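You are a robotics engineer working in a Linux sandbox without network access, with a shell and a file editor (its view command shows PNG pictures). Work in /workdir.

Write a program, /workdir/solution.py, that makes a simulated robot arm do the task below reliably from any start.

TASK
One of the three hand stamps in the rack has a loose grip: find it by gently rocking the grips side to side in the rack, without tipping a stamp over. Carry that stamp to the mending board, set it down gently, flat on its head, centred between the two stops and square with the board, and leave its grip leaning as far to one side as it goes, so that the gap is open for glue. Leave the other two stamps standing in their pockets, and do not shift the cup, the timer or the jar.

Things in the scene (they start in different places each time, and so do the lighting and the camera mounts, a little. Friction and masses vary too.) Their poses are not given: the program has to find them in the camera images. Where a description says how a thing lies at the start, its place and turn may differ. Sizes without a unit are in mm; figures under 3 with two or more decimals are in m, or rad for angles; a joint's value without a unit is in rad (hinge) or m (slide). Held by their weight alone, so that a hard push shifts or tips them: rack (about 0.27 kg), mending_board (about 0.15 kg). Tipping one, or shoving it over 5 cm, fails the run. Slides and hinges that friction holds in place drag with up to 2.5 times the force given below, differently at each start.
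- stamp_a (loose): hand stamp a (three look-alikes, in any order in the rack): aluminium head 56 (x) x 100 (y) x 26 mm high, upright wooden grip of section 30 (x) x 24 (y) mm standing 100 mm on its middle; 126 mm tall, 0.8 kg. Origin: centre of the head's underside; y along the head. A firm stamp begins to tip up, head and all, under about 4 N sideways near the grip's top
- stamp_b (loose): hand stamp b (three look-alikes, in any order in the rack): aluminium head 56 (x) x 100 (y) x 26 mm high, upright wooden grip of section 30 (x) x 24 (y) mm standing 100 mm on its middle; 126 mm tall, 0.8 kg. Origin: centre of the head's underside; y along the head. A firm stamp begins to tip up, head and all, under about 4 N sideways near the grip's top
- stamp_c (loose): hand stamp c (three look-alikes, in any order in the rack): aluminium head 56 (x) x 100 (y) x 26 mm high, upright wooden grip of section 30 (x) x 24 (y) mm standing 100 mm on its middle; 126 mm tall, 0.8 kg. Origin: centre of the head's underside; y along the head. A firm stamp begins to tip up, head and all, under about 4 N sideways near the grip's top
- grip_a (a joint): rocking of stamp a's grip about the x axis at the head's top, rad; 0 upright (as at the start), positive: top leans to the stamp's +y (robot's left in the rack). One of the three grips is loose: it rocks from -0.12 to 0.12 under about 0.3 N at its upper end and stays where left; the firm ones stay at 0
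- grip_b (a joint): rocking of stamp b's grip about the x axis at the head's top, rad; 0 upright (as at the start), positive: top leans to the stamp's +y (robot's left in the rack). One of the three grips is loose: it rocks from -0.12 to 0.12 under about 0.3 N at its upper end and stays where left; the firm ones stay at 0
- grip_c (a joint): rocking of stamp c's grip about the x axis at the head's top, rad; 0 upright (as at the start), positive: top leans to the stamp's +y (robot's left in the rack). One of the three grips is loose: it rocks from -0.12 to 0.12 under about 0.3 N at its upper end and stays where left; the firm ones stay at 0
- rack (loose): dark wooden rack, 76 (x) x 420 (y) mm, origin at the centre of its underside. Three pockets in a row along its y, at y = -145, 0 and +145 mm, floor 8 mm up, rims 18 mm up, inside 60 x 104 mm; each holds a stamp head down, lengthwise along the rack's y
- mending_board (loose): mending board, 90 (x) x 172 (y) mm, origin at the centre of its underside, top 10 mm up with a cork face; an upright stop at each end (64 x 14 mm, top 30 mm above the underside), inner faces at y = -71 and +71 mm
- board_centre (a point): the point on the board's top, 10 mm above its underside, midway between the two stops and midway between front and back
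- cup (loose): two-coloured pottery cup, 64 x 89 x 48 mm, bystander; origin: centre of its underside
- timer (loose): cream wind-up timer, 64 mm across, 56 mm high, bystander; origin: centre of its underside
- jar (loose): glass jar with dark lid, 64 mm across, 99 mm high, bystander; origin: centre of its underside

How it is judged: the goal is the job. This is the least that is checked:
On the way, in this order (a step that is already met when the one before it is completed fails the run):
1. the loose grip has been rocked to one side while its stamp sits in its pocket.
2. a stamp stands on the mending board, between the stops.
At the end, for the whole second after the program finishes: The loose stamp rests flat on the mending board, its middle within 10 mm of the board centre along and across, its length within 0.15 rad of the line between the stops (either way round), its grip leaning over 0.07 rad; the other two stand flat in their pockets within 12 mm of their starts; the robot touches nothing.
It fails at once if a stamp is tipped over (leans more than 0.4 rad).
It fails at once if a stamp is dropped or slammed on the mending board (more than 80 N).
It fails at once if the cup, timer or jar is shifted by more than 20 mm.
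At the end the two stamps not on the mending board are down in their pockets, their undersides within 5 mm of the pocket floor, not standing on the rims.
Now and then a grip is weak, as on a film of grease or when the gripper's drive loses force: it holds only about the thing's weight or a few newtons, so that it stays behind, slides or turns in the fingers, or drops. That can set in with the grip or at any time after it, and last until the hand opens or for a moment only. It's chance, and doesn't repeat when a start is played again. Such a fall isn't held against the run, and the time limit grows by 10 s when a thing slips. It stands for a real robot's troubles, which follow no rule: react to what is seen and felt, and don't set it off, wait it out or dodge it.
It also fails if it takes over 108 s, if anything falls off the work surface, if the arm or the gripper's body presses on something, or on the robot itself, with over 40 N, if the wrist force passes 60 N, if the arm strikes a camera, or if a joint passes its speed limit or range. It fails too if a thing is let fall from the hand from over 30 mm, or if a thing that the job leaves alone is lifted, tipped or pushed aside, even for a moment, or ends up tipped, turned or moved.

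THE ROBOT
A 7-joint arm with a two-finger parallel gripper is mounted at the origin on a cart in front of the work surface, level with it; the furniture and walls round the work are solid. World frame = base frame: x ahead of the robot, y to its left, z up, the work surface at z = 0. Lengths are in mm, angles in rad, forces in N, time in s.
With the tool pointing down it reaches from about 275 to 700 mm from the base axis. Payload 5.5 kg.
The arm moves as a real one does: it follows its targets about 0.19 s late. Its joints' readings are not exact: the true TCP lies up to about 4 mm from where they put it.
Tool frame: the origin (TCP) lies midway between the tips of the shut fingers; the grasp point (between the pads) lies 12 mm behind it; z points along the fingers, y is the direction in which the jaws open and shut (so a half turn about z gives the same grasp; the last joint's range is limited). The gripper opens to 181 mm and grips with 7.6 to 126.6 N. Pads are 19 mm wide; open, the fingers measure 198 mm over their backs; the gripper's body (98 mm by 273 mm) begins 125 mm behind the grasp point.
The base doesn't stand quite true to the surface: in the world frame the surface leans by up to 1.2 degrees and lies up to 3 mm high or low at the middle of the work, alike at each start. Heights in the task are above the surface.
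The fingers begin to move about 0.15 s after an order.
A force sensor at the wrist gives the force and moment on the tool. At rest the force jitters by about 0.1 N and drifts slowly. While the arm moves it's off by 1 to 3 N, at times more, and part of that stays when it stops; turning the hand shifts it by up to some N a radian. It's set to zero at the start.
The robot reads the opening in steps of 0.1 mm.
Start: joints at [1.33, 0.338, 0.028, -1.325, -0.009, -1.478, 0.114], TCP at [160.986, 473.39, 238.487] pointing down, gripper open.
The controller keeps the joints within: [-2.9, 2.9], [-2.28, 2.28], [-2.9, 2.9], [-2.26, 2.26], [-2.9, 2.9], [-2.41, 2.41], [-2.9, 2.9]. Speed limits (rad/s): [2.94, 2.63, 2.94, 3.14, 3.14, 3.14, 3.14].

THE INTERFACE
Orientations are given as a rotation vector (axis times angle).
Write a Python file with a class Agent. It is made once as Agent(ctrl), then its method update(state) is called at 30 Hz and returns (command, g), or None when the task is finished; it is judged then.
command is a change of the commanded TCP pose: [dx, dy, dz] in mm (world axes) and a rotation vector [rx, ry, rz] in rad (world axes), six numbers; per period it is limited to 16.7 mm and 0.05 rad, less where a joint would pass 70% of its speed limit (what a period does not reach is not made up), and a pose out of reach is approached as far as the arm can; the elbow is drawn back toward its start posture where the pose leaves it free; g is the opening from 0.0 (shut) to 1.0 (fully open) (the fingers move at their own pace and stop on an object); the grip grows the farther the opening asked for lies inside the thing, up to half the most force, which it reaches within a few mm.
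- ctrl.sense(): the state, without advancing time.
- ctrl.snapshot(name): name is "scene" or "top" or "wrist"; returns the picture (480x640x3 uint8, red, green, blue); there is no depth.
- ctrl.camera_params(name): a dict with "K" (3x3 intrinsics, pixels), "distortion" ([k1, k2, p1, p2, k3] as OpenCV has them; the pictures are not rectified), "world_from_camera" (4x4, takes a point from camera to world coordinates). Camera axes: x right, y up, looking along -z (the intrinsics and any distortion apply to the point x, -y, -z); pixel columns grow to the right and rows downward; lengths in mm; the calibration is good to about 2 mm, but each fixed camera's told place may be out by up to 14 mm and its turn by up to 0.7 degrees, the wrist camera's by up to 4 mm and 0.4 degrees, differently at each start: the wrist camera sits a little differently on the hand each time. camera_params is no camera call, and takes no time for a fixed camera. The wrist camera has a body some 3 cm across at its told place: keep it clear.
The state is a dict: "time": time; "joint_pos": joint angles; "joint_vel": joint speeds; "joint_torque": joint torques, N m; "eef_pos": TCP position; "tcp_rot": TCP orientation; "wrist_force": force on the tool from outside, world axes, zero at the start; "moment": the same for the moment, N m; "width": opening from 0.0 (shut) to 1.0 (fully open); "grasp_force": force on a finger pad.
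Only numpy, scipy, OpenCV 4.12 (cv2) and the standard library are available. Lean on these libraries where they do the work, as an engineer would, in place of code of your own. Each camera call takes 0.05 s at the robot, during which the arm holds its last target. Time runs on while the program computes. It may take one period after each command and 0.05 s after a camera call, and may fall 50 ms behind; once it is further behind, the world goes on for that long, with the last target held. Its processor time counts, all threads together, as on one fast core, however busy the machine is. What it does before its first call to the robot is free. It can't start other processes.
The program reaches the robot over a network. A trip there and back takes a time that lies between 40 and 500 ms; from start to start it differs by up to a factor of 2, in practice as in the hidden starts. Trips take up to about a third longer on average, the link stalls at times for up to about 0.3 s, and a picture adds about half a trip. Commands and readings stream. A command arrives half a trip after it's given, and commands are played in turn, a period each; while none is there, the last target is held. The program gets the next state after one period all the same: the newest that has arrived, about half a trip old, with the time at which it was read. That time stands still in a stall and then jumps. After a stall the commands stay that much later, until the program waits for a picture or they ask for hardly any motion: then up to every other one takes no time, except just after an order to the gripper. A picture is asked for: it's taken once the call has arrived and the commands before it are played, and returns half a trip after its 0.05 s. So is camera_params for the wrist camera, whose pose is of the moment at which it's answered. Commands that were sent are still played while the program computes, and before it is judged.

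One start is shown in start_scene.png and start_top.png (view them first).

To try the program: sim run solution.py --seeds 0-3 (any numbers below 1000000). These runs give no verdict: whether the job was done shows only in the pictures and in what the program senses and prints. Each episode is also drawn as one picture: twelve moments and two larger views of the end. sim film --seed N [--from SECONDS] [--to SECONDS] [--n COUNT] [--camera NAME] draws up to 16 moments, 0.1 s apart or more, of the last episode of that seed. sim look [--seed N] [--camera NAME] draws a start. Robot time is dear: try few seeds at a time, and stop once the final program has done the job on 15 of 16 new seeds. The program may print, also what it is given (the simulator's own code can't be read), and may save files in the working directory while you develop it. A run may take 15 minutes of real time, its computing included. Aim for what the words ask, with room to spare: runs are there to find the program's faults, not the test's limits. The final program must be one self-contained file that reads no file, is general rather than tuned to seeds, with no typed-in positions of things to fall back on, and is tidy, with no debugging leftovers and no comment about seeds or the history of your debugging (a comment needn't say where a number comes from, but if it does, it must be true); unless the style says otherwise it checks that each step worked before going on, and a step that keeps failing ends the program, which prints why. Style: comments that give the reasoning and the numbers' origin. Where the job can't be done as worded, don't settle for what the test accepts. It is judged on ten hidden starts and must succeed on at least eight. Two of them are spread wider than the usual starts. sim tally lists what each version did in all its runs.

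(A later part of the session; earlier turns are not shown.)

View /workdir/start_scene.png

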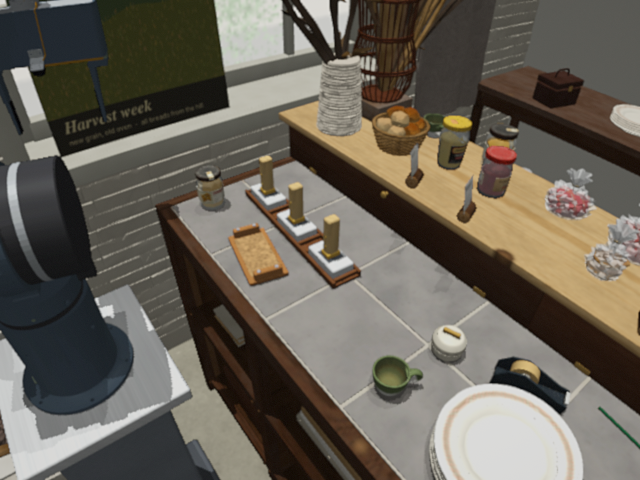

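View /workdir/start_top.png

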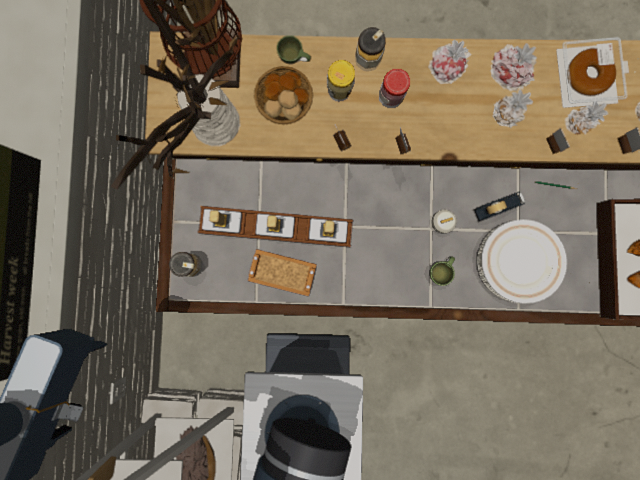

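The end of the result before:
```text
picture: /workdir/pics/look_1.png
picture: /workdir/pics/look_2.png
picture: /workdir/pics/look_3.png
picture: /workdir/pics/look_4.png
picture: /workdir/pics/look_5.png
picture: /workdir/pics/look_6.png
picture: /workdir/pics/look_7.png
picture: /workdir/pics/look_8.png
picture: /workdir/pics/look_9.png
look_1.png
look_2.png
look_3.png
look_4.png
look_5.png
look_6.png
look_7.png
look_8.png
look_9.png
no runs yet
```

```bash
cd /workdir; python3 -c "
import cv2,numpy as np
I=[cv2.imread(f'pics/look_{i}.png') for i in range(1,10)]
print([i.shape for i in I])
I=[cv2.resize(i,(640,480)) for i in I]
cv2.imwrite('m.png',np.vstack([np.hstack(I[i:i+3]) for i in (0,3,6)]))"
```

View /workdir/m.png

```text
[(480, 640, 3), (480, 640, 3), (480, 640, 3), (480, 640, 3), (480, 640, 3), (480, 640, 3), (480, 640, 3), (480, 640, 3), (480, 640, 3)]
```

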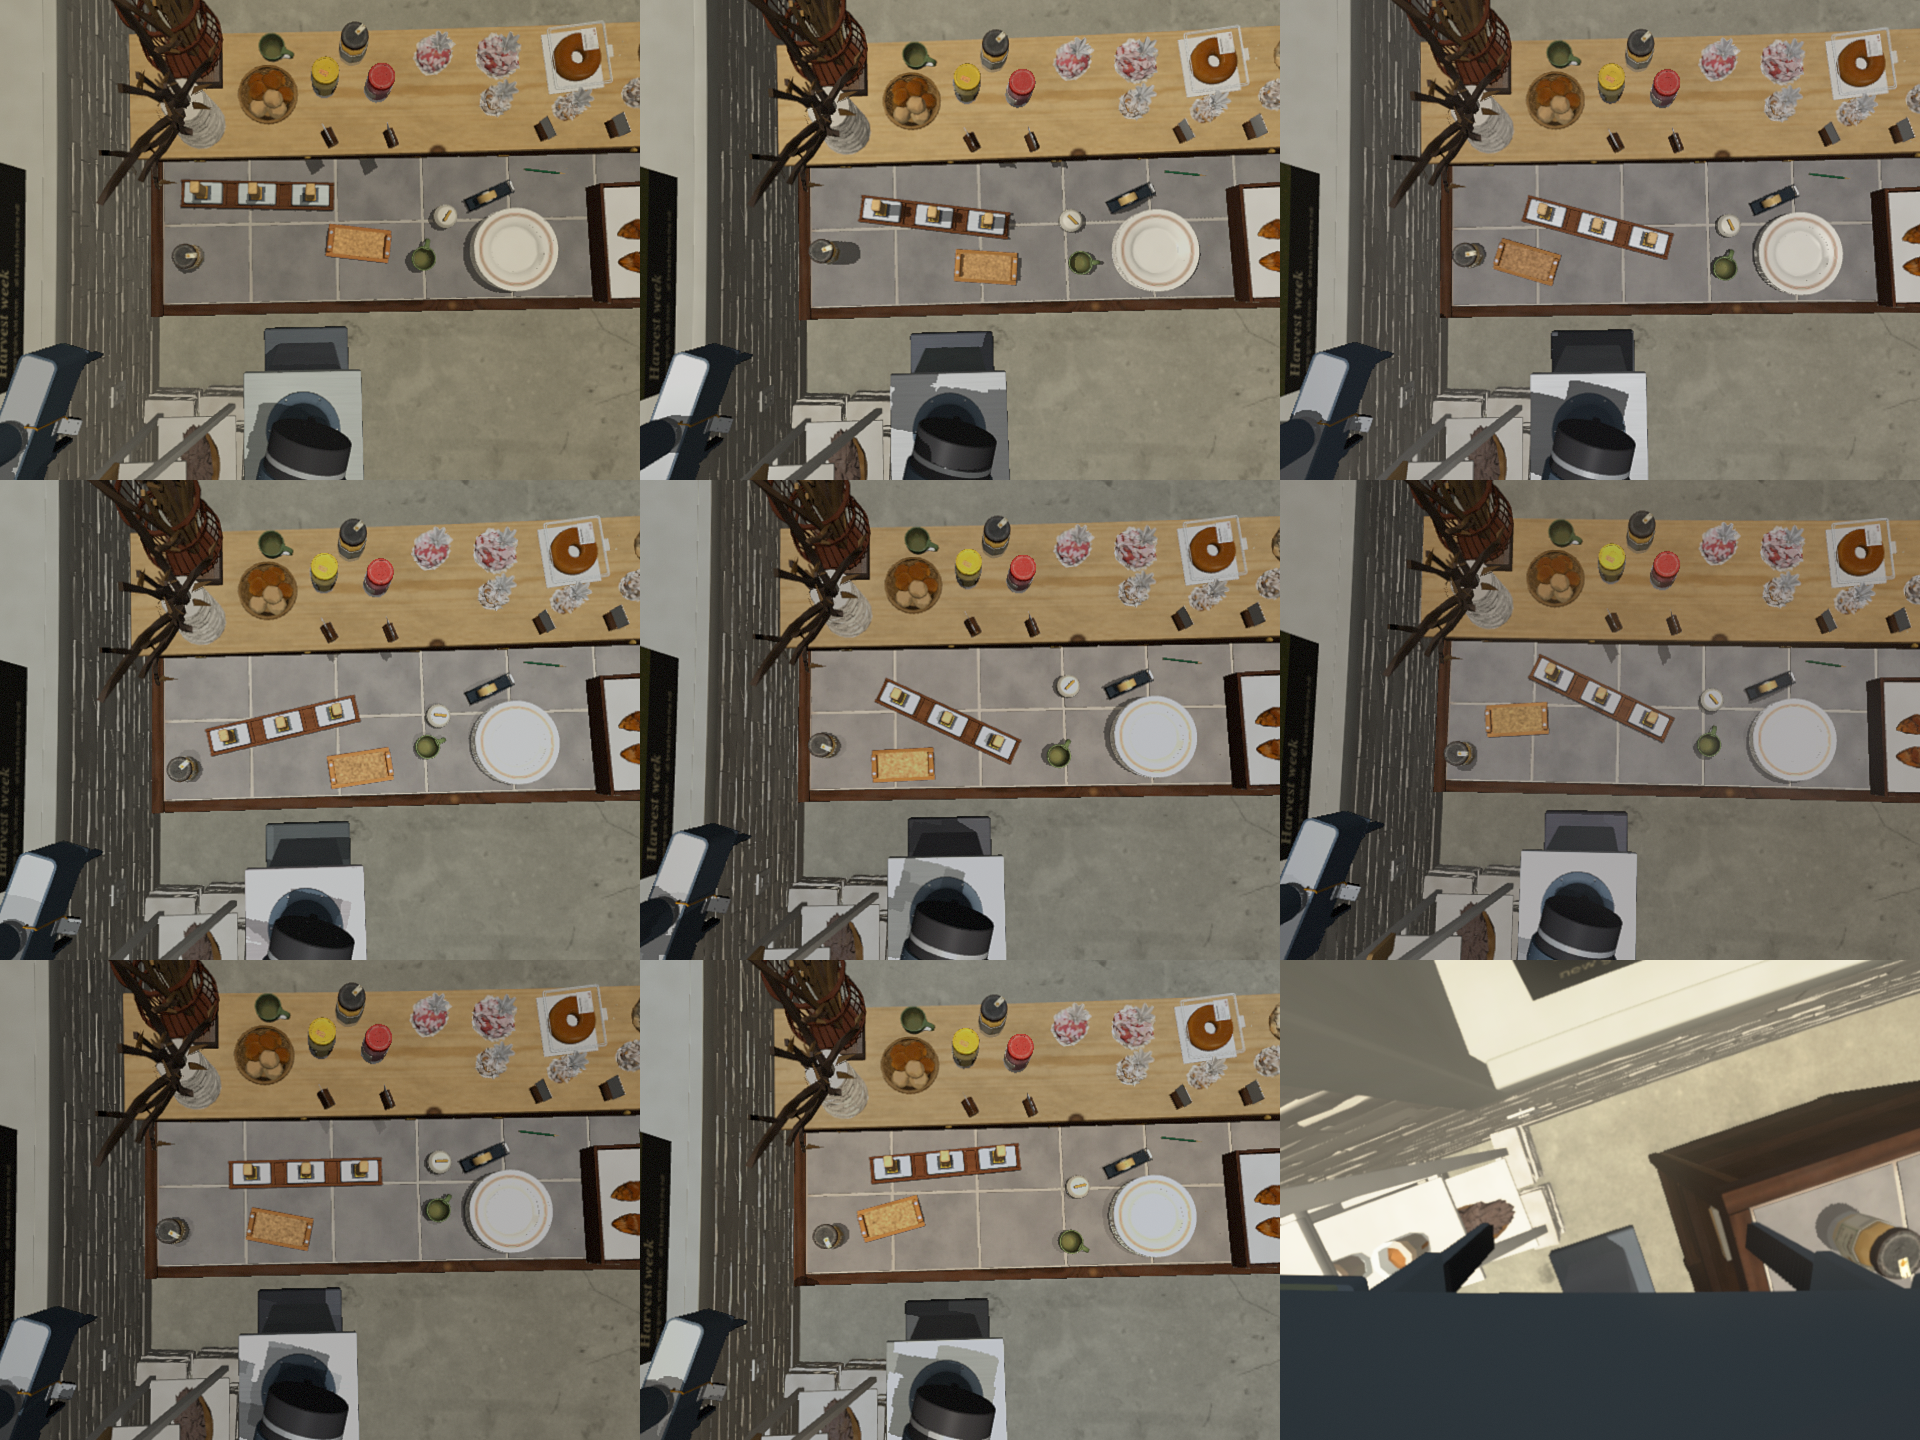

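```bash
cd /workdir; mkdir -p d; cat > p0.py <<'E'
import numpy as np, pickle, time, os
class Agent:
    def __init__(s,c): s.c=c
    def update(s,st):
        np.set_printoptions(precision=3,suppress=True)
        print(st)
        D={'st':st}
        for n in ('top','scene','wrist'):
            D[n]=(s.c.snapshot(n),s.c.camera_params(n)); print(n,D[n][1],s.c.sense()['time'])
        pickle.dump(D,open('d/p0_%d.pkl'%len(os.listdir('d')),'wb'))
        return None
E
sim run p0.py --seeds 1; ls d
```

```text
seed 1: ran (2.78 s)
  peaks (forces smoothed over 0.04 s; joint_speed as a share of its limit): {'wrist_N': 0.03, 'joint_speed': 0.0}
  printed:
    {'time': 0.0, 'joint_pos': array([ 1.33 ,  0.339,  0.028, -1.326, -0.009, -1.478,  0.114]), 'joint_vel': array([-0.002, -0.   ,  0.002,  0.002,  0.001,  0.002,  0.001]), 'joint_torque': array([  0.404, -70.714,  -3.011,  34.671,  -2.309,   0.045,   0.009]), 'eef_pos': array([160.842, 473.12 , 238.049]), 'tcp_rot': array([ 2.554,  1.829, -0.001]), 'wrist_force': array([0., 0., 0.]), 'moment': array([ 0.003, -0.006,  0.002]), 'grasp_force': 0.0, 'width': 1.0001548330015484}
    top {'K': array([[494.109,   0.   , 316.193],
           [  0.   , 494.109, 238.264],
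           [  0.   ,   0.   ,   1.   ]]), 'distortion': array([0.04, 0.  , 0.  , 0.  , 0.  ]), 'world_from_camera': array([[  -0.019,    0.998,   -0.057,  424.329],
           [  -1.   ,   -0.019,    0.008,  -16.638],
           [   0.007,    0.057,    0.998, 1356.13 ],
           [   0.   ,    0.   ,    0.   ,    1.   ]])} 0.2833
    scene {'K': array([[451.617,   0.   , 320.789],
           [  0.   , 451.617, 249.035],
           [  0.   ,   0.   ,   1.   ]]), 'distortion': array([-0.1,  0. ,  0. ,  0. ,  0. ]), 'world_from_camera': array([[   0.792,    0.388,   -0.471,   91.426],
           [  -0.61 ,    0.512,   -0.604, -614.485],
           [   0.007,    0.766,    0.643,  674.66 ],
           [   0.   ,    0.   ,    0.   ,    1.   ]])} 0.6583
    wrist {'K': array([[355.197,   0.   , 319.751],
           [  0.   , 355.197, 241.186],
           [  0.   ,   0.   ,   1.   ]]), 'distortion': array([-0.047,  0.   ,  0.   ,  0.   ,  0.   ]), 'world_from_camera': array([[  0.947,   0.316,   0.067, 167.99 ],
           [ -0.323,   0.926,   0.196, 549.018],
           [ -0.   ,  -0.207,   0.978, 481.391],
           [  0.   ,   0.   ,   0.   ,   1.   ]])} 1.3417
1 run
p0_0.pkl
```

```bash
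cd /workdir; cat > cam.py <<'E'
import numpy as np, cv2
class Camera:
    def __init__(s,p):
        s.K=np.array(p['K'],float); s.dist=np.array(p['distortion'],float); T=np.array(p['world_from_camera'],float)
        s.R=T[:3,:3]@np.diag([1.,-1,-1]); s.pos=T[:3,3]
    def project(s,P):
        P=np.asarray(P,float); c=(P-s.pos)@s.R; n=c[...,:2]/c[...,2:]; r=(n**2).sum(-1,keepdims=True)
        return n*(1+s.dist[0]*r)*s.K[0,0]+s.K[:2,2]
    def ray(s,uv):
        n=cv2.undistortPoints(np.array(uv,float).reshape(1,1,2),s.K,s.dist).ravel(); return s.R@[n[0],n[1],1]
    def plane(s,uv,z):
        r=s.ray(uv); return s.pos+r*(z-s.pos[2])/r[2]
E
python3 -c "
from cam import *
import pickle
D=pickle.load(open('d/p0_0.pkl','rb'))
c=Camera(D['top'][1])
for uv,z in (((182,194),18),((333,197),18),((358,244),10),((300,160),0),((300,303),0),((165,250),0),((470,250),0)): print(c.plane(uv,z))
cv2.imwrite('m.png',np.hstack([cv2.resize(D[n][0][:360,60:540,::-1],None,fx=2,fy=2,interpolation=cv2.INTER_CUBIC) for n in ('top','scene')]))
"
```

View /workdir/m.png

```text
[627.60352698 333.83767881  18.        ]
[612.36352887 -75.74498859  18.        ]
[ 483.25245273 -141.59948185   10.        ]
[719.60990089  12.77323685   0.        ]
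[325.70573181  19.55162918   0.        ]
[477.22505189 385.23016563   0.        ]
[ 461.54990441 -448.86355747    0.        ]
```

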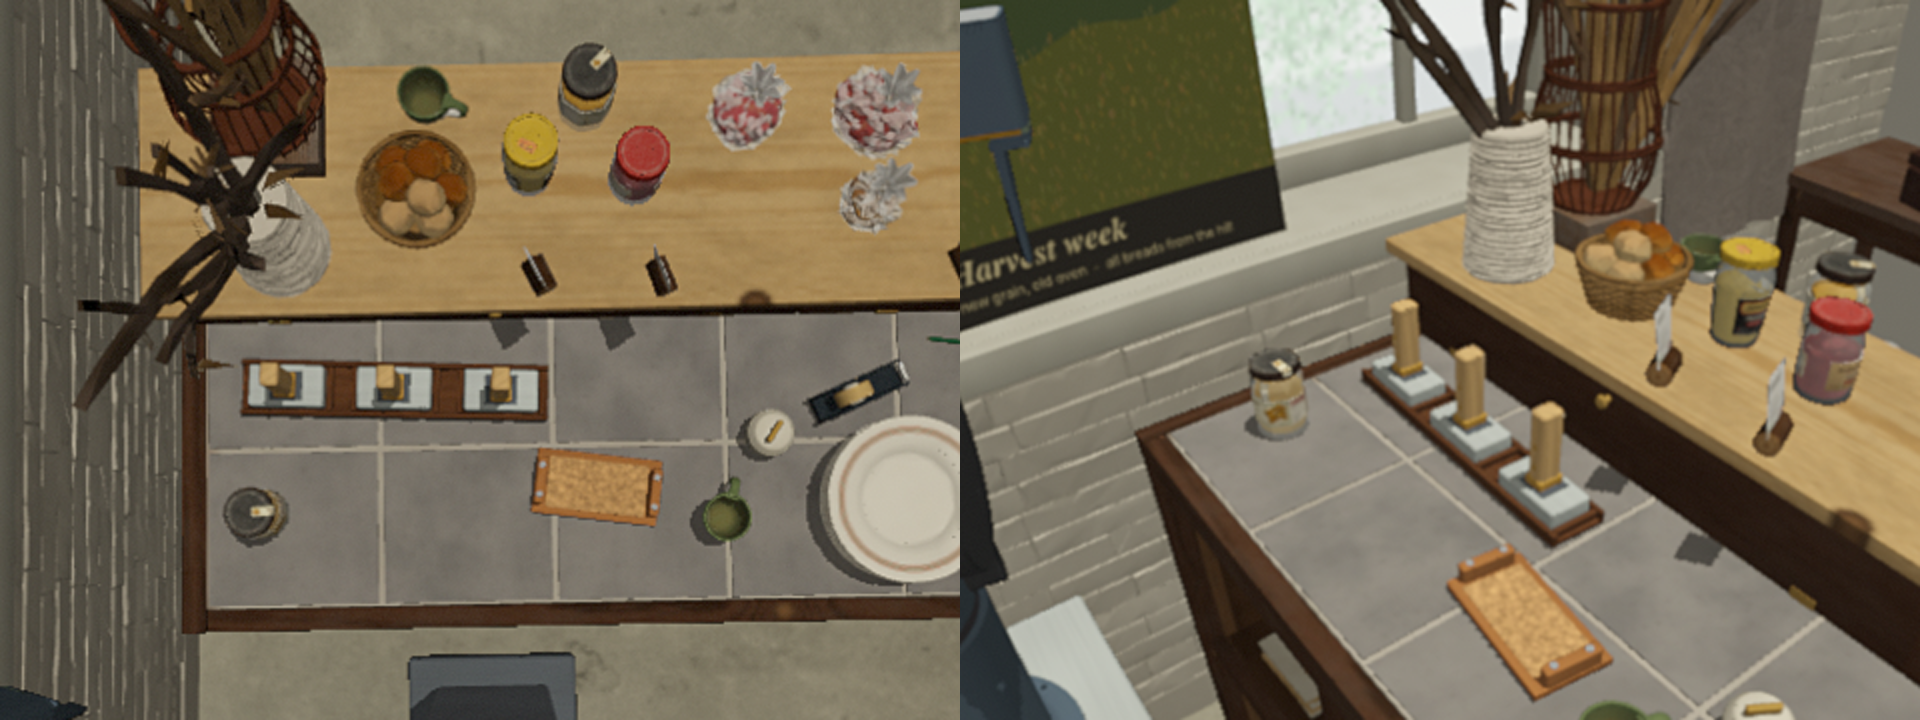

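```bash
cd /workdir; cat > coarse.py <<'E'
from cam import *
CELL=3.0
MAP_X=np.arange(200,840,CELL); MAP_Y=np.arange(-600,620,CELL)
def find_layout(img,cam,z,patches):
    X,Y=np.meshgrid(MAP_X,MAP_Y,indexing='ij')
    uv=cam.project(np.dstack([X,Y,np.full_like(X,z)])).astype(np.float32)
    def feat(rgb):
        l=np.log(np.float32(rgb)+10)
        return np.stack([l[...,0]-l[...,2],l[...,1]*0.7],-1)
    plan=feat(cv2.remap(img,uv,None,cv2.INTER_LINEAR))
    best=(-1,)
    for yaw in np.arange(-1.2,1.2,0.04):
        c,s=np.cos(yaw),np.sin(yaw)
        _,hx,hy,_=patches[0]
        nx,ny=int((hx*c+hy*abs(s))/CELL),int((hx*abs(s)+hy*c)/CELL)
        gx,gy=np.mgrid[-nx:nx+1,-ny:ny+1]*CELL
        u,v=c*gx+s*gy,c*gy-s*gx
        t=np.zeros(u.shape+(2,),np.float32)
        for y,a,b,col in patches: t[(abs(u)<a)&(abs(v-y)<b)]=feat(col)
        m=((abs(u)<hx)&(abs(v)<hy)).astype(np.uint8)
        r=np.nan_to_num(cv2.matchTemplate(plan,t,cv2.TM_CCOEFF_NORMED,mask=m),posinf=0)
        _,sc,_,(j,i)=cv2.minMaxLoc(r)
        if sc>best[0]: best=(sc,MAP_X[i+nx],MAP_Y[j+ny],yaw)
    return best
TILE=(135,130,125)
RACK=[(0,50,222,TILE),(0,38,210,(80,45,28))]+[(y,28,50,(170,175,178)) for y in (-145,0,145)]+[(y,17,17,(160,130,85)) for y in (-145,0,145)]
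BOARD=[(0,60,101,TILE),(0,45,86,(175,120,65))]
if __name__=='__main__':
    import pickle,time
    D=pickle.load(open('d/p0_0.pkl','rb'));c=Camera(D['top'][1])
    for f in ['start_top.png']+[f'pics/look_{i}.png' for i in range(1,9)]:
        im=cv2.imread(f)[...,::-1].copy(); t=time.process_time()
        print(np.round(find_layout(im,c,26,RACK),2),np.round(find_layout(im,c,12,BOARD),2),time.process_time()-t)
E
python3 -c "import numpy as np;np.set_printoptions(suppress=True);exec(open('coarse.py').read())"
```

```text
[  0.78 536.    84.    -0.12] [  0.87 410.    66.    -0.28] 3.034340597
[  0.77 623.   132.    -0.04] [   0.84  485.   -141.     -0.12] 2.827462098
[  0.7  560.    33.    -0.12] [   0.86  422.   -105.     -0.08] 2.750184481999999
[  0.81 533.   -30.    -0.28] [  0.86 443.   165.    -0.32] 2.7832740830000002
[  0.81 485.    63.     0.2 ] [   0.9   365.   -144.      0.12] 2.784126129999999
[  0.74 497.    -3.    -0.44] [  0.79 380.   120.     0.  ] 2.7554471219999996
[  0.73 557.   -39.    -0.48] [  0.89 503.   189.     0.  ] 2.7640503549999984
[  0.81 572.     0.     0.  ] [  0.86 422.    75.    -0.2 ] 2.859183322
[  0.73 596.     3.     0.08] [  0.81 449.   153.     0.24] 2.8641561740000014
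```

```bash
cd /workdir; (cat cam.py; sed -n '2,/^BOARD/p' coarse.py; cat <<'E'
import pickle,os
from scipy.spatial.transform import Rotation as Rot
np.set_printoptions(precision=2,suppress=True,linewidth=200)
def down(yaw): return Rot.from_euler('z',yaw)*Rot.from_euler('x',np.pi)
class Agent:
    def __init__(s,c):
        s.c=c; s.st=c.sense(); s.p=np.array(s.st['eef_pos']); s.r=Rot.from_rotvec(s.st['tcp_rot']); s.g=1.; s.gen=s.run(); s.log=[]; s.pics=[]; s.tag=''
    def update(s,st):
        s.st=st; s.log.append((s.tag,s.p.copy(),s.g,st))
        try: return next(s.gen),s.g
        except StopIteration:
            pickle.dump((s.log,s.pics),open('d/p1_%d.pkl'%len(os.listdir('d')),'wb'))
    def wait(s,t):
        for _ in range(int(t*30)): yield np.zeros(6)
    def move(s,p,r=None,v=200):
        r=s.r if r is None else r
        d=np.array(p)-s.p; w=(r*s.r.inv()).as_rotvec()
        n=int(30*max(np.linalg.norm(d)/v,np.linalg.norm(w)/0.6,0.5))
        u=np.linspace(0,1,n+1); u=(1-np.cos(np.pi*u))/2
        for k in np.diff(u):
            s.p=s.p+d*k; yield np.r_[d,w]*k
        s.r=r
    def pic(s,n):
        im=s.c.snapshot(n); p=s.c.camera_params(n); st=s.c.sense(); s.pics.append((n,im,p,st)); print(n,st['time'],st['eef_pos']-s.p,st['wrist_force'],st['joint_pos']); return im,Camera(p)
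    def run(s):
        im,c=s.pic('top'); R=find_layout(im,c,26,RACK); B=find_layout(im,c,12,BOARD); print(R,B)
        s.g=0.45
        yield from s.move([B[1],B[2],170],down(B[3])); yield from s.wait(.6); s.pic('wrist')
        yield from s.move([B[1],B[2],90],down(B[3])); yield from s.wait(.6); s.pic('wrist'); s.pic('scene')
        s.g=0; s.tag='close'
        yield from s.wait(1.5); s.pic('wrist'); s.pic('scene')
        s.g=.45; s.tag=''
        yield from s.move([B[1],B[2],170])
        ey=np.array([-np.sin(R[3]),np.cos(R[3]),0])
        for y in (-145,0,145):
            yield from s.move(np.array([R[1],R[2],165])+y*ey,down(R[3])); yield from s.wait(.6); s.pic('wrist')
        s.pic('scene')
        s.tag='rest'; yield from s.wait(1)
        s.tag='slow'; yield from s.move(s.p-ey*10,v=5); yield from s.wait(1); yield from s.move(s.p+ey*10,v=5); yield from s.wait(1)
        s.tag='fing'
        for i in range(60):
            s.g-=0.3/181; yield np.zeros(6)
        yield from s.wait(1)
E
) > p1.py; sim run p1.py --seeds 1; python3 -c "
import pickle,cv2,numpy as np
L,P=pickle.load(open('d/p1_1.pkl','rb'))
I=[p[1][...,::-1] for p in P[1:]]
cv2.imwrite('m.png',np.vstack([np.hstack(I[i:i+3]) for i in (0,3,6)]))
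np.set_printoptions(precision=2,suppress=True,linewidth=200)
for t,p,g,s in L[::4]:
    if t: print(t,s['time'],p,s['eef_pos']-p,round(g*181,1),round(s['width']*181,1),s['wrist_force'],s['moment']*10,round(s['grasp_force'],2))
"
```

View /workdir/m.png

```text
seed 1: ran (30.25 s, 1.72 s of it while the program computed)
  peaks (forces smoothed over 0.04 s; joint_speed as a share of its limit): {'wrist_N': 2.37, 'joint_speed': 0.26}
  printed:
    top 0.2833 [0.01 0.   0.  ] [ 0.1  -0.05  0.05] [ 1.33  0.34  0.03 -1.33 -0.01 -1.48  0.11]
    (0.7671480774879456, np.float64(623.0), np.float64(132.0), np.float64(-0.039999999999998925)) (0.8351345658302307, np.float64(485.0), np.float64(-141.0), np.float64(-0.119999999999999))
    wrist 6.7583 [-0.65  0.38  0.63] [-6.26  0.58  0.2 ] [-0.01  0.46 -0.25 -1.38  0.11 -1.31 -0.15]
    wrist 8.55 [0.11 0.23 0.34] [-6.47  0.62  0.28] [-0.06  0.51 -0.18 -1.54  0.1  -1.1  -0.14]
    scene 9.0 [0.1  0.33 0.3 ] [-6.5   0.41  0.26] [-0.06  0.51 -0.18 -1.54  0.1  -1.1  -0.14]
    wrist 11.2 [0.12 0.22 0.45] [-6.34  0.35 -0.05] [-0.1   0.49 -0.11 -1.56  0.06 -1.1  -0.11]
    scene 11.6167 [0.16 0.29 0.44] [-6.53  0.4  -0.12] [-0.1   0.49 -0.11 -1.56  0.06 -1.1  -0.11]
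    wrist 14.3333 [0.41 1.44 0.82] [-6.03  0.1  -0.2 ] [ 0.01  0.63  0.11 -1.06 -0.06 -1.45  0.14]
    wrist 16.3083 [0.11 0.22 0.33] [-6.63 -0.06  0.02] [ 0.22  0.67  0.16 -0.98 -0.1  -1.49  0.39]
    wrist 18.3333 [0.03 0.62 0.69] [-6.03  0.33 -0.01] [ 0.4   0.81  0.26 -0.71 -0.19 -1.63  0.61]
    scene 18.75 [0.06 0.62 0.7 ] [-6.06  0.29  0.24] [ 0.4   0.81  0.26 -0.71 -0.19 -1.63  0.61]
seed 1 drawn, picture: /workdir/pics/film_2_1.png
1 run
close 9.0333 [ 485. -141.   90.] [0.1  0.34 0.31] 0 81.4 [-6.32  0.3   0.15] [ 0.    0.39 -0.37] 0.0
close 9.1417 [ 485. -141.   90.] [0.1  0.35 0.3 ] 0 81.4 [-6.41  0.63  0.18] [ 0.08  0.32 -0.39] 0.0
close 9.2917 [ 485. -141.   90.] [0.1  0.34 0.31] 0 81.4 [-6.75  0.79  0.17] [ 0.06  0.28 -0.41] 0.0
close 9.4333 [ 485. -141.   90.] [0.05 0.08 0.54] 0 79.0 [-6.47  0.39  0.09] [-0.13  0.42 -0.37] 0.0
close 9.55 [ 485. -141.   90.] [0.01 0.17 0.59] 0 57.8 [-6.64  0.65  0.09] [ 0.01  0.73 -0.4 ] 0.0
close 9.6917 [ 485. -141.   90.] [0.28 0.31 0.54] 0 27.3 [-6.22  0.6   0.21] [-0.04  0.2  -0.36] 0.0
close 9.8083 [ 485. -141.   90.] [0.21 0.21 0.52] 0 4.5 [-6.46  0.35  0.38] [ 0.03  0.32 -0.38] 0.0
close 9.9583 [ 485. -141.   90.] [0.14 0.21 0.44] 0 0.4 [-6.72  0.39  0.29] [-0.    0.28 -0.41] 0.0
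close 10.0917 [ 485. -141.   90.] [0.16 0.28 0.44] 0 0.4 [-6.51  0.51  0.15] [ 0.03  0.37 -0.34] 0.0
close 10.2 [ 485. -141.   90.] [0.16 0.28 0.44] 0 0.4 [-6.44  0.26  0.24] [-0.    0.34 -0.38] 0.0
close 10.3583 [ 485. -141.   90.] [0.15 0.25 0.45] 0 0.4 [-6.66  0.46  0.07] [-0.    0.31 -0.36] 0.0
close 10.4833 [ 485. -141.   90.] [0.14 0.27 0.45] 0 0.4 [-6.62  0.4   0.28] [ 0.04  0.36 -0.35] 0.0
rest 18.8167 [628.8  276.88 165.  ] [0.05 0.63 0.69] 81.5 81.4 [-6.22  0.32  0.1 ] [ 0.02  0.32 -0.28] 0.0
rest 18.925 [628.8  276.88 165.  ] [0.05 0.64 0.7 ] 81.5 81.4 [-6.01  0.41  0.15] [-0.02  0.34 -0.3 ] 0.0
rest 19.075 [628.8  276.88 165.  ] [0.05 0.63 0.7 ] 81.5 81.4 [-5.99  0.22  0.17] [ 0.01  0.26 -0.19] 0.0
rest 19.2167 [628.8  276.88 165.  ] [0.02 0.67 0.68] 81.5 81.4 [-6.04  0.11  0.13] [-0.03  0.39 -0.29] 0.0
rest 19.35 [628.8  276.88 165.  ] [-0.04  0.9   0.66] 81.5 81.4 [-6.02  0.43 -0.06] [-0.04  0.31 -0.29] 0.0
rest 19.4833 [628.8  276.88 165.  ] [-0.03  0.95  0.65] 81.5 81.4 [-6.21  0.05 -0.27] [ 0.24  0.55 -0.25] 0.0
rest 19.6083 [628.8  276.88 165.  ] [0.36 0.29 0.69] 81.5 81.4 [-6.16  0.04  0.07] [-0.02  0.35 -0.32] 0.0
rest 19.7417 [628.8  276.88 165.  ] [0.41 0.24 0.67] 81.5 81.4 [-6.28 -0.08  0.14] [-0.1   0.36 -0.28] 0.0
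slow 19.8667 [628.79 276.77 165.  ] [0.4  0.45 0.65] 81.5 81.4 [-6.06  0.07 -0.11] [-0.06  0.38 -0.32] 0.0
slow 20.0083 [628.78 276.44 165.  ] [0.37 0.91 0.64] 81.5 81.4 [-6.13  0.16 -0.12] [-0.02  0.37 -0.36] 0.0
slow 20.1333 [628.76 275.9  165.  ] [0.46 1.39 0.64] 81.5 81.4 [-6.5   0.19  0.11] [ 0.06  0.35 -0.34] 0.0
slow 20.2667 [628.73 275.18 165.  ] [0.64 1.91 0.67] 81.5 81.4 [-6.11  0.29 -0.17] [ 0.03  0.34 -0.34] 0.0
slow 20.3917 [628.7  274.31 165.  ] [0.78 2.57 0.68] 81.5 81.4 [-5.98  0.07  0.12] [-0.04  0.46 -0.31] 0.0
slow 20.5333 [628.66 273.33 165.  ] [0.99 3.1  0.66] 81.5 81.4 [-6.06  0.08  0.08] [ 0.05  0.4  -0.33] 0.0
slow 20.6833 [628.61 272.29 165.  ] [0.8  3.3  0.19] 81.5 81.4 [-6.19 -0.33  0.74] [-0.03  0.15 -0.4 ] 0.0
slow 20.8167 [628.57 271.22 165.  ] [-0.63  2.93 -1.46] 81.5 81.4 [-6.4  -0.45 -0.  ] [-0.19  0.54 -0.34] 0.0
slow 20.9417 [628.53 270.19 165.  ] [-0.24  3.48 -1.73] 81.5 81.4 [-6.15  0.04 -0.51] [ 0.09  0.32 -0.26] 0.0
slow 21.0667 [628.49 269.24 165.  ] [ 0.26  3.91 -0.44] 81.5 81.4 [-5.76 -0.67  0.38] [-0.64 -0.2  -0.35] 0.0
slow 21.2 [628.46 268.4  165.  ] [-0.05  5.03  0.23] 81.5 81.4 [-5.86  0.33 -0.41] [ 0.21  0.39 -0.36] 0.0
slow 21.3417 [628.43 267.72 165.  ] [0.08 3.9  0.34] 81.5 81.4 [-6.09  0.21 -0.24] [-0.15  0.33 -0.3 ] 0.0
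slow 21.4833 [628.41 267.24 165.  ] [0.21 2.8  0.36] 81.5 81.4 [-6.2   0.28 -0.14] [-0.13  0.34 -0.26] 0.0
slow 21.6 [628.4  266.96 165.  ] [0.19 2.29 0.39] 81.5 81.4 [-6.27 -0.01  0.05] [-0.07  0.39 -0.29] 0.0
slow 21.7417 [628.4  266.89 165.  ] [0.18 1.55 0.44] 81.5 81.4 [-6.4   0.06  0.19] [-0.07  0.4  -0.29] 0.0
slow 21.8583 [628.4  266.89 165.  ] [0.17 0.99 0.44] 81.5 81.4 [-6.11  0.48  0.44] [-0.04  0.3  -0.25] 0.0
slow 22.0167 [628.4  266.89 165.  ] [0.15 0.47 0.44] 81.5 81.4 [-6.29  0.26 -0.15] [-0.04  0.34 -0.3 ] 0.0
slow 22.15 [628.4  266.89 165.  ] [0.15 0.33 0.46] 81.5 81.4 [-6.2   0.23  0.13] [-0.03  0.36 -0.28] 0.0
slow 22.2417 [628.4  266.89 165.  ] [0.14 0.3  0.43] 81.5 81.4 [-6.04  0.18  0.1 ] [-0.01  0.38 -0.33] 0.0
slow 22.3917 [628.4  266.89 165.  ] [0.14 0.28 0.41] 81.5 81.4 [-5.99  0.17  0.07] [-0.03  0.34 -0.3 ] 0.0
slow 22.5333 [628.4  266.89 165.  ] [0.14 0.23 0.4 ] 81.5 81.4 [-6.17  0.33  0.12] [-0.    0.32 -0.29] 0.0
slow 22.6833 [628.4  266.89 165.  ] [0.14 0.2  0.38] 81.5 81.4 [-6.07  0.17  0.24] [-0.03  0.35 -0.32] 0.0
slow 22.8083 [628.4  266.96 165.  ] [0.13 0.11 0.37] 81.5 81.4 [-5.96  0.36  0.12] [-0.05  0.27 -0.24] 0.0
slow 22.9167 [628.41 267.24 165.  ] [ 0.12 -0.17  0.37] 81.5 81.4 [-6.06  0.26  0.05] [-0.02  0.29 -0.23] 0.0
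slow 23.0833 [628.43 267.72 165.  ] [ 0.09 -0.67  0.36] 81.5 81.4 [-6.    0.43  0.1 ] [ 0.    0.37 -0.33] 0.0
slow 23.2 [628.46 268.4  165.  ] [ 0.06 -1.35  0.36] 81.5 81.4 [-6.13  0.41  0.21] [-0.04  0.24 -0.24] 0.0
slow 23.3417 [628.49 269.24 165.  ] [ 0.05 -2.19  0.37] 81.5 81.4 [-6.34  0.29  0.16] [ 0.1   0.32 -0.3 ] 0.0
slow 23.4833 [628.53 270.19 165.  ] [ 0.01 -3.16  0.37] 81.5 81.4 [-6.16  0.31  0.36] [-0.01  0.34 -0.26] 0.0
slow 23.6083 [628.57 271.22 165.  ] [-0.04 -4.19  0.36] 81.5 81.4 [-6.11  0.34  0.08] [-0.02  0.27 -0.27] 0.0
slow 23.75 [628.61 272.29 165.  ] [-0.1  -5.24  0.35] 81.5 81.4 [-6.21  0.36  0.15] [-0.1   0.3  -0.31] 0.0
slow 23.8833 [628.66 273.33 165.  ] [ 0.69 -5.75  1.79] 81.5 81.4 [-5.92 -0.01 -0.12] [-0.53  0.17 -0.36] 0.0
slow 23.9833 [628.7  274.31 165.  ] [ 1.02 -5.14  2.64] 81.5 81.4 [-5.64  0.86  0.38] [-0.08  0.28 -0.25] 0.0
slow 24.1333 [628.73 275.18 165.  ] [ 0.24 -3.45  1.28] 81.5 81.4 [-6.56  0.25  0.14] [ 0.07  0.49 -0.31] 0.0
slow 24.275 [628.76 275.9  165.  ] [-0.01 -2.82  0.44] 81.5 81.4 [-6.02  0.12  0.5 ] [-0.    0.36 -0.27] 0.0
slow 24.3917 [628.78 276.44 165.  ] [ 0.02 -2.41  0.42] 81.5 81.4 [-6.48  0.15 -0.1 ] [-0.    0.36 -0.25] 0.0
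slow 24.5333 [628.79 276.77 165.  ] [ 0.06 -1.76  0.49] 81.5 81.4 [-6.17  0.39 -0.25] [ 0.04  0.33 -0.31] 0.0
slow 24.6833 [628.8  276.88 165.  ] [ 0.09 -0.97  0.46] 81.5 81.4 [-5.91  0.42  0.05] [-0.06  0.32 -0.26] 0.0
slow 24.8083 [628.8  276.88 165.  ] [ 0.11 -0.41  0.43] 81.5 81.4 [-5.76  0.41  0.08] [-0.07  0.33 -0.27] 0.0
slow 24.95 [628.8  276.88 165.  ] [0.13 0.02 0.41] 81.5 81.4 [-5.98  0.3  -0.04] [-0.05  0.35 -0.29] 0.0
slow 25.0833 [628.8  276.88 165.  ] [0.14 0.21 0.43] 81.5 81.4 [-5.62  0.39  0.13] [-0.01  0.31 -0.25] 0.0
slow 25.2083 [628.8  276.88 165.  ] [0.14 0.24 0.46] 81.5 81.4 [-5.9   0.17  0.13] [ 0.    0.29 -0.31] 0.0
slow 25.35 [628.8  276.88 165.  ] [0.15 0.25 0.45] 81.5 81.4 [-5.94 -0.03  0.01] [ 0.03  0.32 -0.3 ] 0.0
slow 25.4833 [628.8  276.88 165.  ] [0.15 0.28 0.45] 81.5 81.4 [-5.91  0.1  -0.08] [-0.    0.33 -0.3 ] 0.0
slow 25.575 [628.8  276.88 165.  ] [0.13 0.29 0.44] 81.5 81.4 [-5.95  0.23  0.06] [-0.08  0.31 -0.34] 0.0
fing 25.7333 [628.8  276.88 165.  ] [0.14 0.33 0.45] 80.9 81.4 [-5.72  0.22  0.05] [ 0.01  0.18 -0.36] 0.0
fing 25.875 [628.8  276.88 165.  ] [0.14 0.33 0.44] 79.7 81.4 [-5.74  0.49  0.09] [ 0.05  0.29 -0.27] 0.0
fing 26.0167 [628.8  276.88 165.  ] [0.14 0.36 0.45] 78.5 81.4 [-5.93  0.37 -0.16] [-0.03  0.39 -0.22] 0.0
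fing 26.1417 [628.8  276.88 165.  ] [0.13 0.38 0.43] 77.3 81.0 [-5.74  0.09 -0.15] [-0.02  0.38 -0.29] 0.0
fing 26.2833 [628.8  276.88 165.  ] [0.13 0.39 0.43] 76.1 79.9 [-5.88  0.29 -0.02] [-0.05  0.29 -0.25] 0.0
fing 26.4083 [628.8  276.88 165.  ] [0.13 0.4  0.45] 74.9 78.8 [-5.87  0.26  0.  ] [ 0.02  0.3  -0.25] 0.0
fing 26.5417 [628.8  276.88 165.  ] [0.13 0.4  0.44] 73.7 77.8 [-5.86  0.38 -0.11] [-0.1   0.3  -0.29] 0.0
fing 26.675 [628.8  276.88 165.  ] [0.14 0.41 0.45] 72.5 76.7 [-5.83  0.19  0.17] [-0.02  0.41 -0.26] 0.0
fing 26.8 [628.8  276.88 165.  ] [0.13 0.44 0.44] 71.3 75.6 [-6.02  0.06  0.11] [-0.1  0.3 -0.3] 0.0
fing 26.9417 [628.8  276.88 165.  ] [0.14 0.44 0.42] 70.1 74.3 [-5.97  0.3  -0.13] [-0.04  0.36 -0.25] 0.0
fing 27.0667 [628.8  276.88 165.  ] [0.14 0.44 0.43] 68.9 73.2 [-5.79  0.06  0.14] [-0.04  0.26 -0.34] 0.0
fing 27.2083 [628.8  276.88 165.  ] [0.14 0.47 0.43] 67.7 72.3 [-5.89  0.02 -0.22] [-0.04  0.3  -0.31] 0.0
fing 27.35 [628.8  276.88 165.  ] [0.13 0.47 0.43] 66.5 71.2 [-5.9   0.1   0.34] [-0.06  0.27 -0.26] 0.0
fing 27.4833 [628.8  276.88 165.  ] [0.13 0.48 0.43] 65.3 70.0 [-5.76  0.2  -0.08] [-0.02  0.32 -0.32] 0.0
fing 27.6167 [628.8  276.88 165.  ] [0.13 0.5  0.42] 64.1 68.9 [-5.67  0.18 -0.02] [ 0.02  0.32 -0.27] 0.0
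fing 27.7167 [628.8  276.88 165.  ] [0.13 0.48 0.43] 63.5 67.9 [-5.85  0.25 -0.16] [-0.    0.34 -0.33] 0.0
fing 27.8833 [628.8  276.88 165.  ] [0.14 0.51 0.44] 63.5 66.5 [-5.57  0.31 -0.  ] [-0.04  0.4  -0.31] 0.0
fing 28.0167 [628.8  276.88 165.  ] [0.14 0.51 0.44] 63.5 65.3 [-5.96  0.22  0.02] [ 0.05  0.31 -0.25] 0.0
fing 28.1333 [628.8  276.88 165.  ] [0.14 0.52 0.44] 63.5 64.1 [-5.77  0.14 -0.06] [-0.07  0.26 -0.35] 0.0
fing 28.2667 [628.8  276.88 165.  ] [0.14 0.52 0.43] 63.5 63.5 [-5.84  0.21  0.07] [ 0.01  0.38 -0.27] 0.0
fing 28.4083 [628.8  276.88 165.  ] [0.13 0.55 0.43] 63.5 63.4 [-5.64  0.22 -0.11] [-0.05  0.28 -0.28] 0.0
fing 28.5333 [628.8  276.88 165.  ] [0.13 0.54 0.43] 63.5 63.4 [-5.91  0.14  0.  ] [ 0.    0.32 -0.3 ] 0.0
fing 28.6833 [628.8  276.88 165.  ] [0.12 0.56 0.43] 63.5 63.4 [-5.84  0.45 -0.23] [-0.05  0.36 -0.31] 0.0
```

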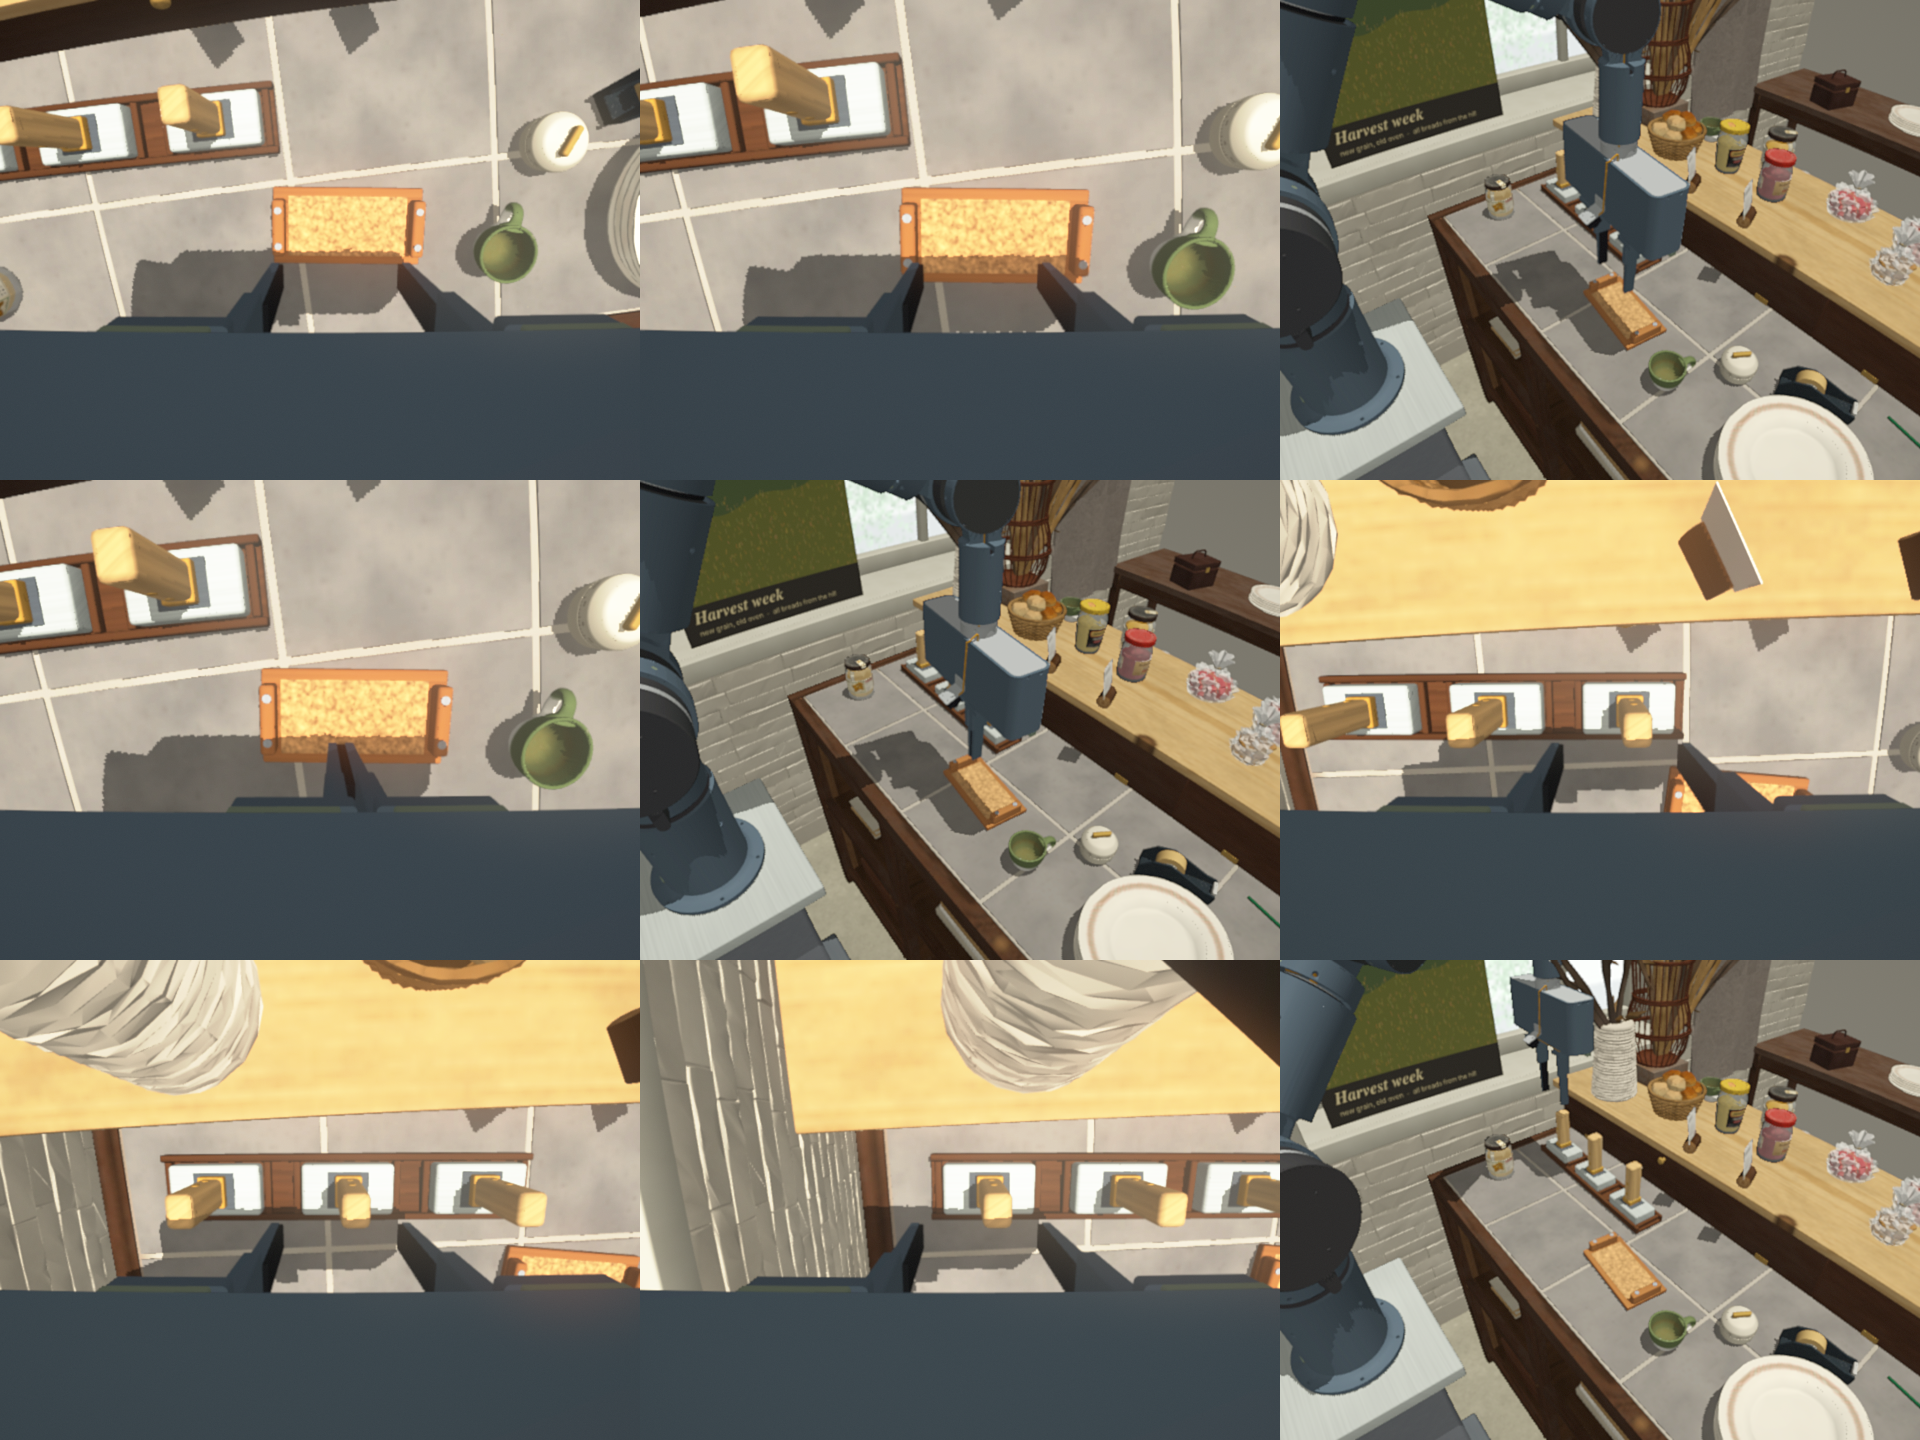

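```bash
cd /workdir; python3 -c "
import pickle
from cam import *
from scipy.spatial.transform import Rotation as Rot
np.set_printoptions(precision=3,suppress=True,linewidth=200)
L,P=pickle.load(open('d/p1_1.pkl','rb'))
D=pickle.load(open('d/p0_0.pkl','rb'))
P.append(('wrist',)+D['wrist']+(D['st'],))
for n,im,p,st in P:
    if n=='wrist':
        c=Camera(p);R=Rot.from_rotvec(st['tcp_rot']);print(R.inv().apply(c.pos-st['eef_pos']),(R.inv()*Rot.from_matrix(c.R)).as_rotvec())
def crop(k,x,y):
    n,im,p,st=P[k];c=Camera(p);R=Rot.from_rotvec(st['tcp_rot']);w=st['width']*90.5
    o=cv2.resize(im[y:y+150,x:x+240,::-1],None,fx=4,fy=4,interpolation=cv2.INTER_CUBIC)
    for q in [(a,b*w,z) for a in(-9.5,9.5) for b in (-1,1) for z in (0,-24,-50)]:
        u=(c.project(R.apply(q)+st['eef_pos'])-[x,y]+.5)*4;cv2.circle(o,tuple(u.astype(int)),2,(0,0,255),-1)
    return o
cv2.imwrite('m.png',np.vstack([np.hstack([crop(2,230,180),crop(4,230,180)]),np.hstack([crop(2,50,30),crop(7,220,180)])]))
"
```

View /workdir/m.png

```text
[  73.912  -17.673 -243.415] [-0.163 -0.163  1.565]
[  73.91   -17.671 -243.402] [-0.163 -0.163  1.565]
[  73.917  -17.679 -243.416] [-0.163 -0.163  1.565]
[  73.914  -17.68  -243.407] [-0.163 -0.163  1.565]
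[  73.915  -17.678 -243.421] [-0.163 -0.163  1.565]
[  73.922  -17.661 -243.399] [-0.163 -0.163  1.565]
[  73.913  -17.677 -243.416] [-0.163 -0.163  1.565]
```

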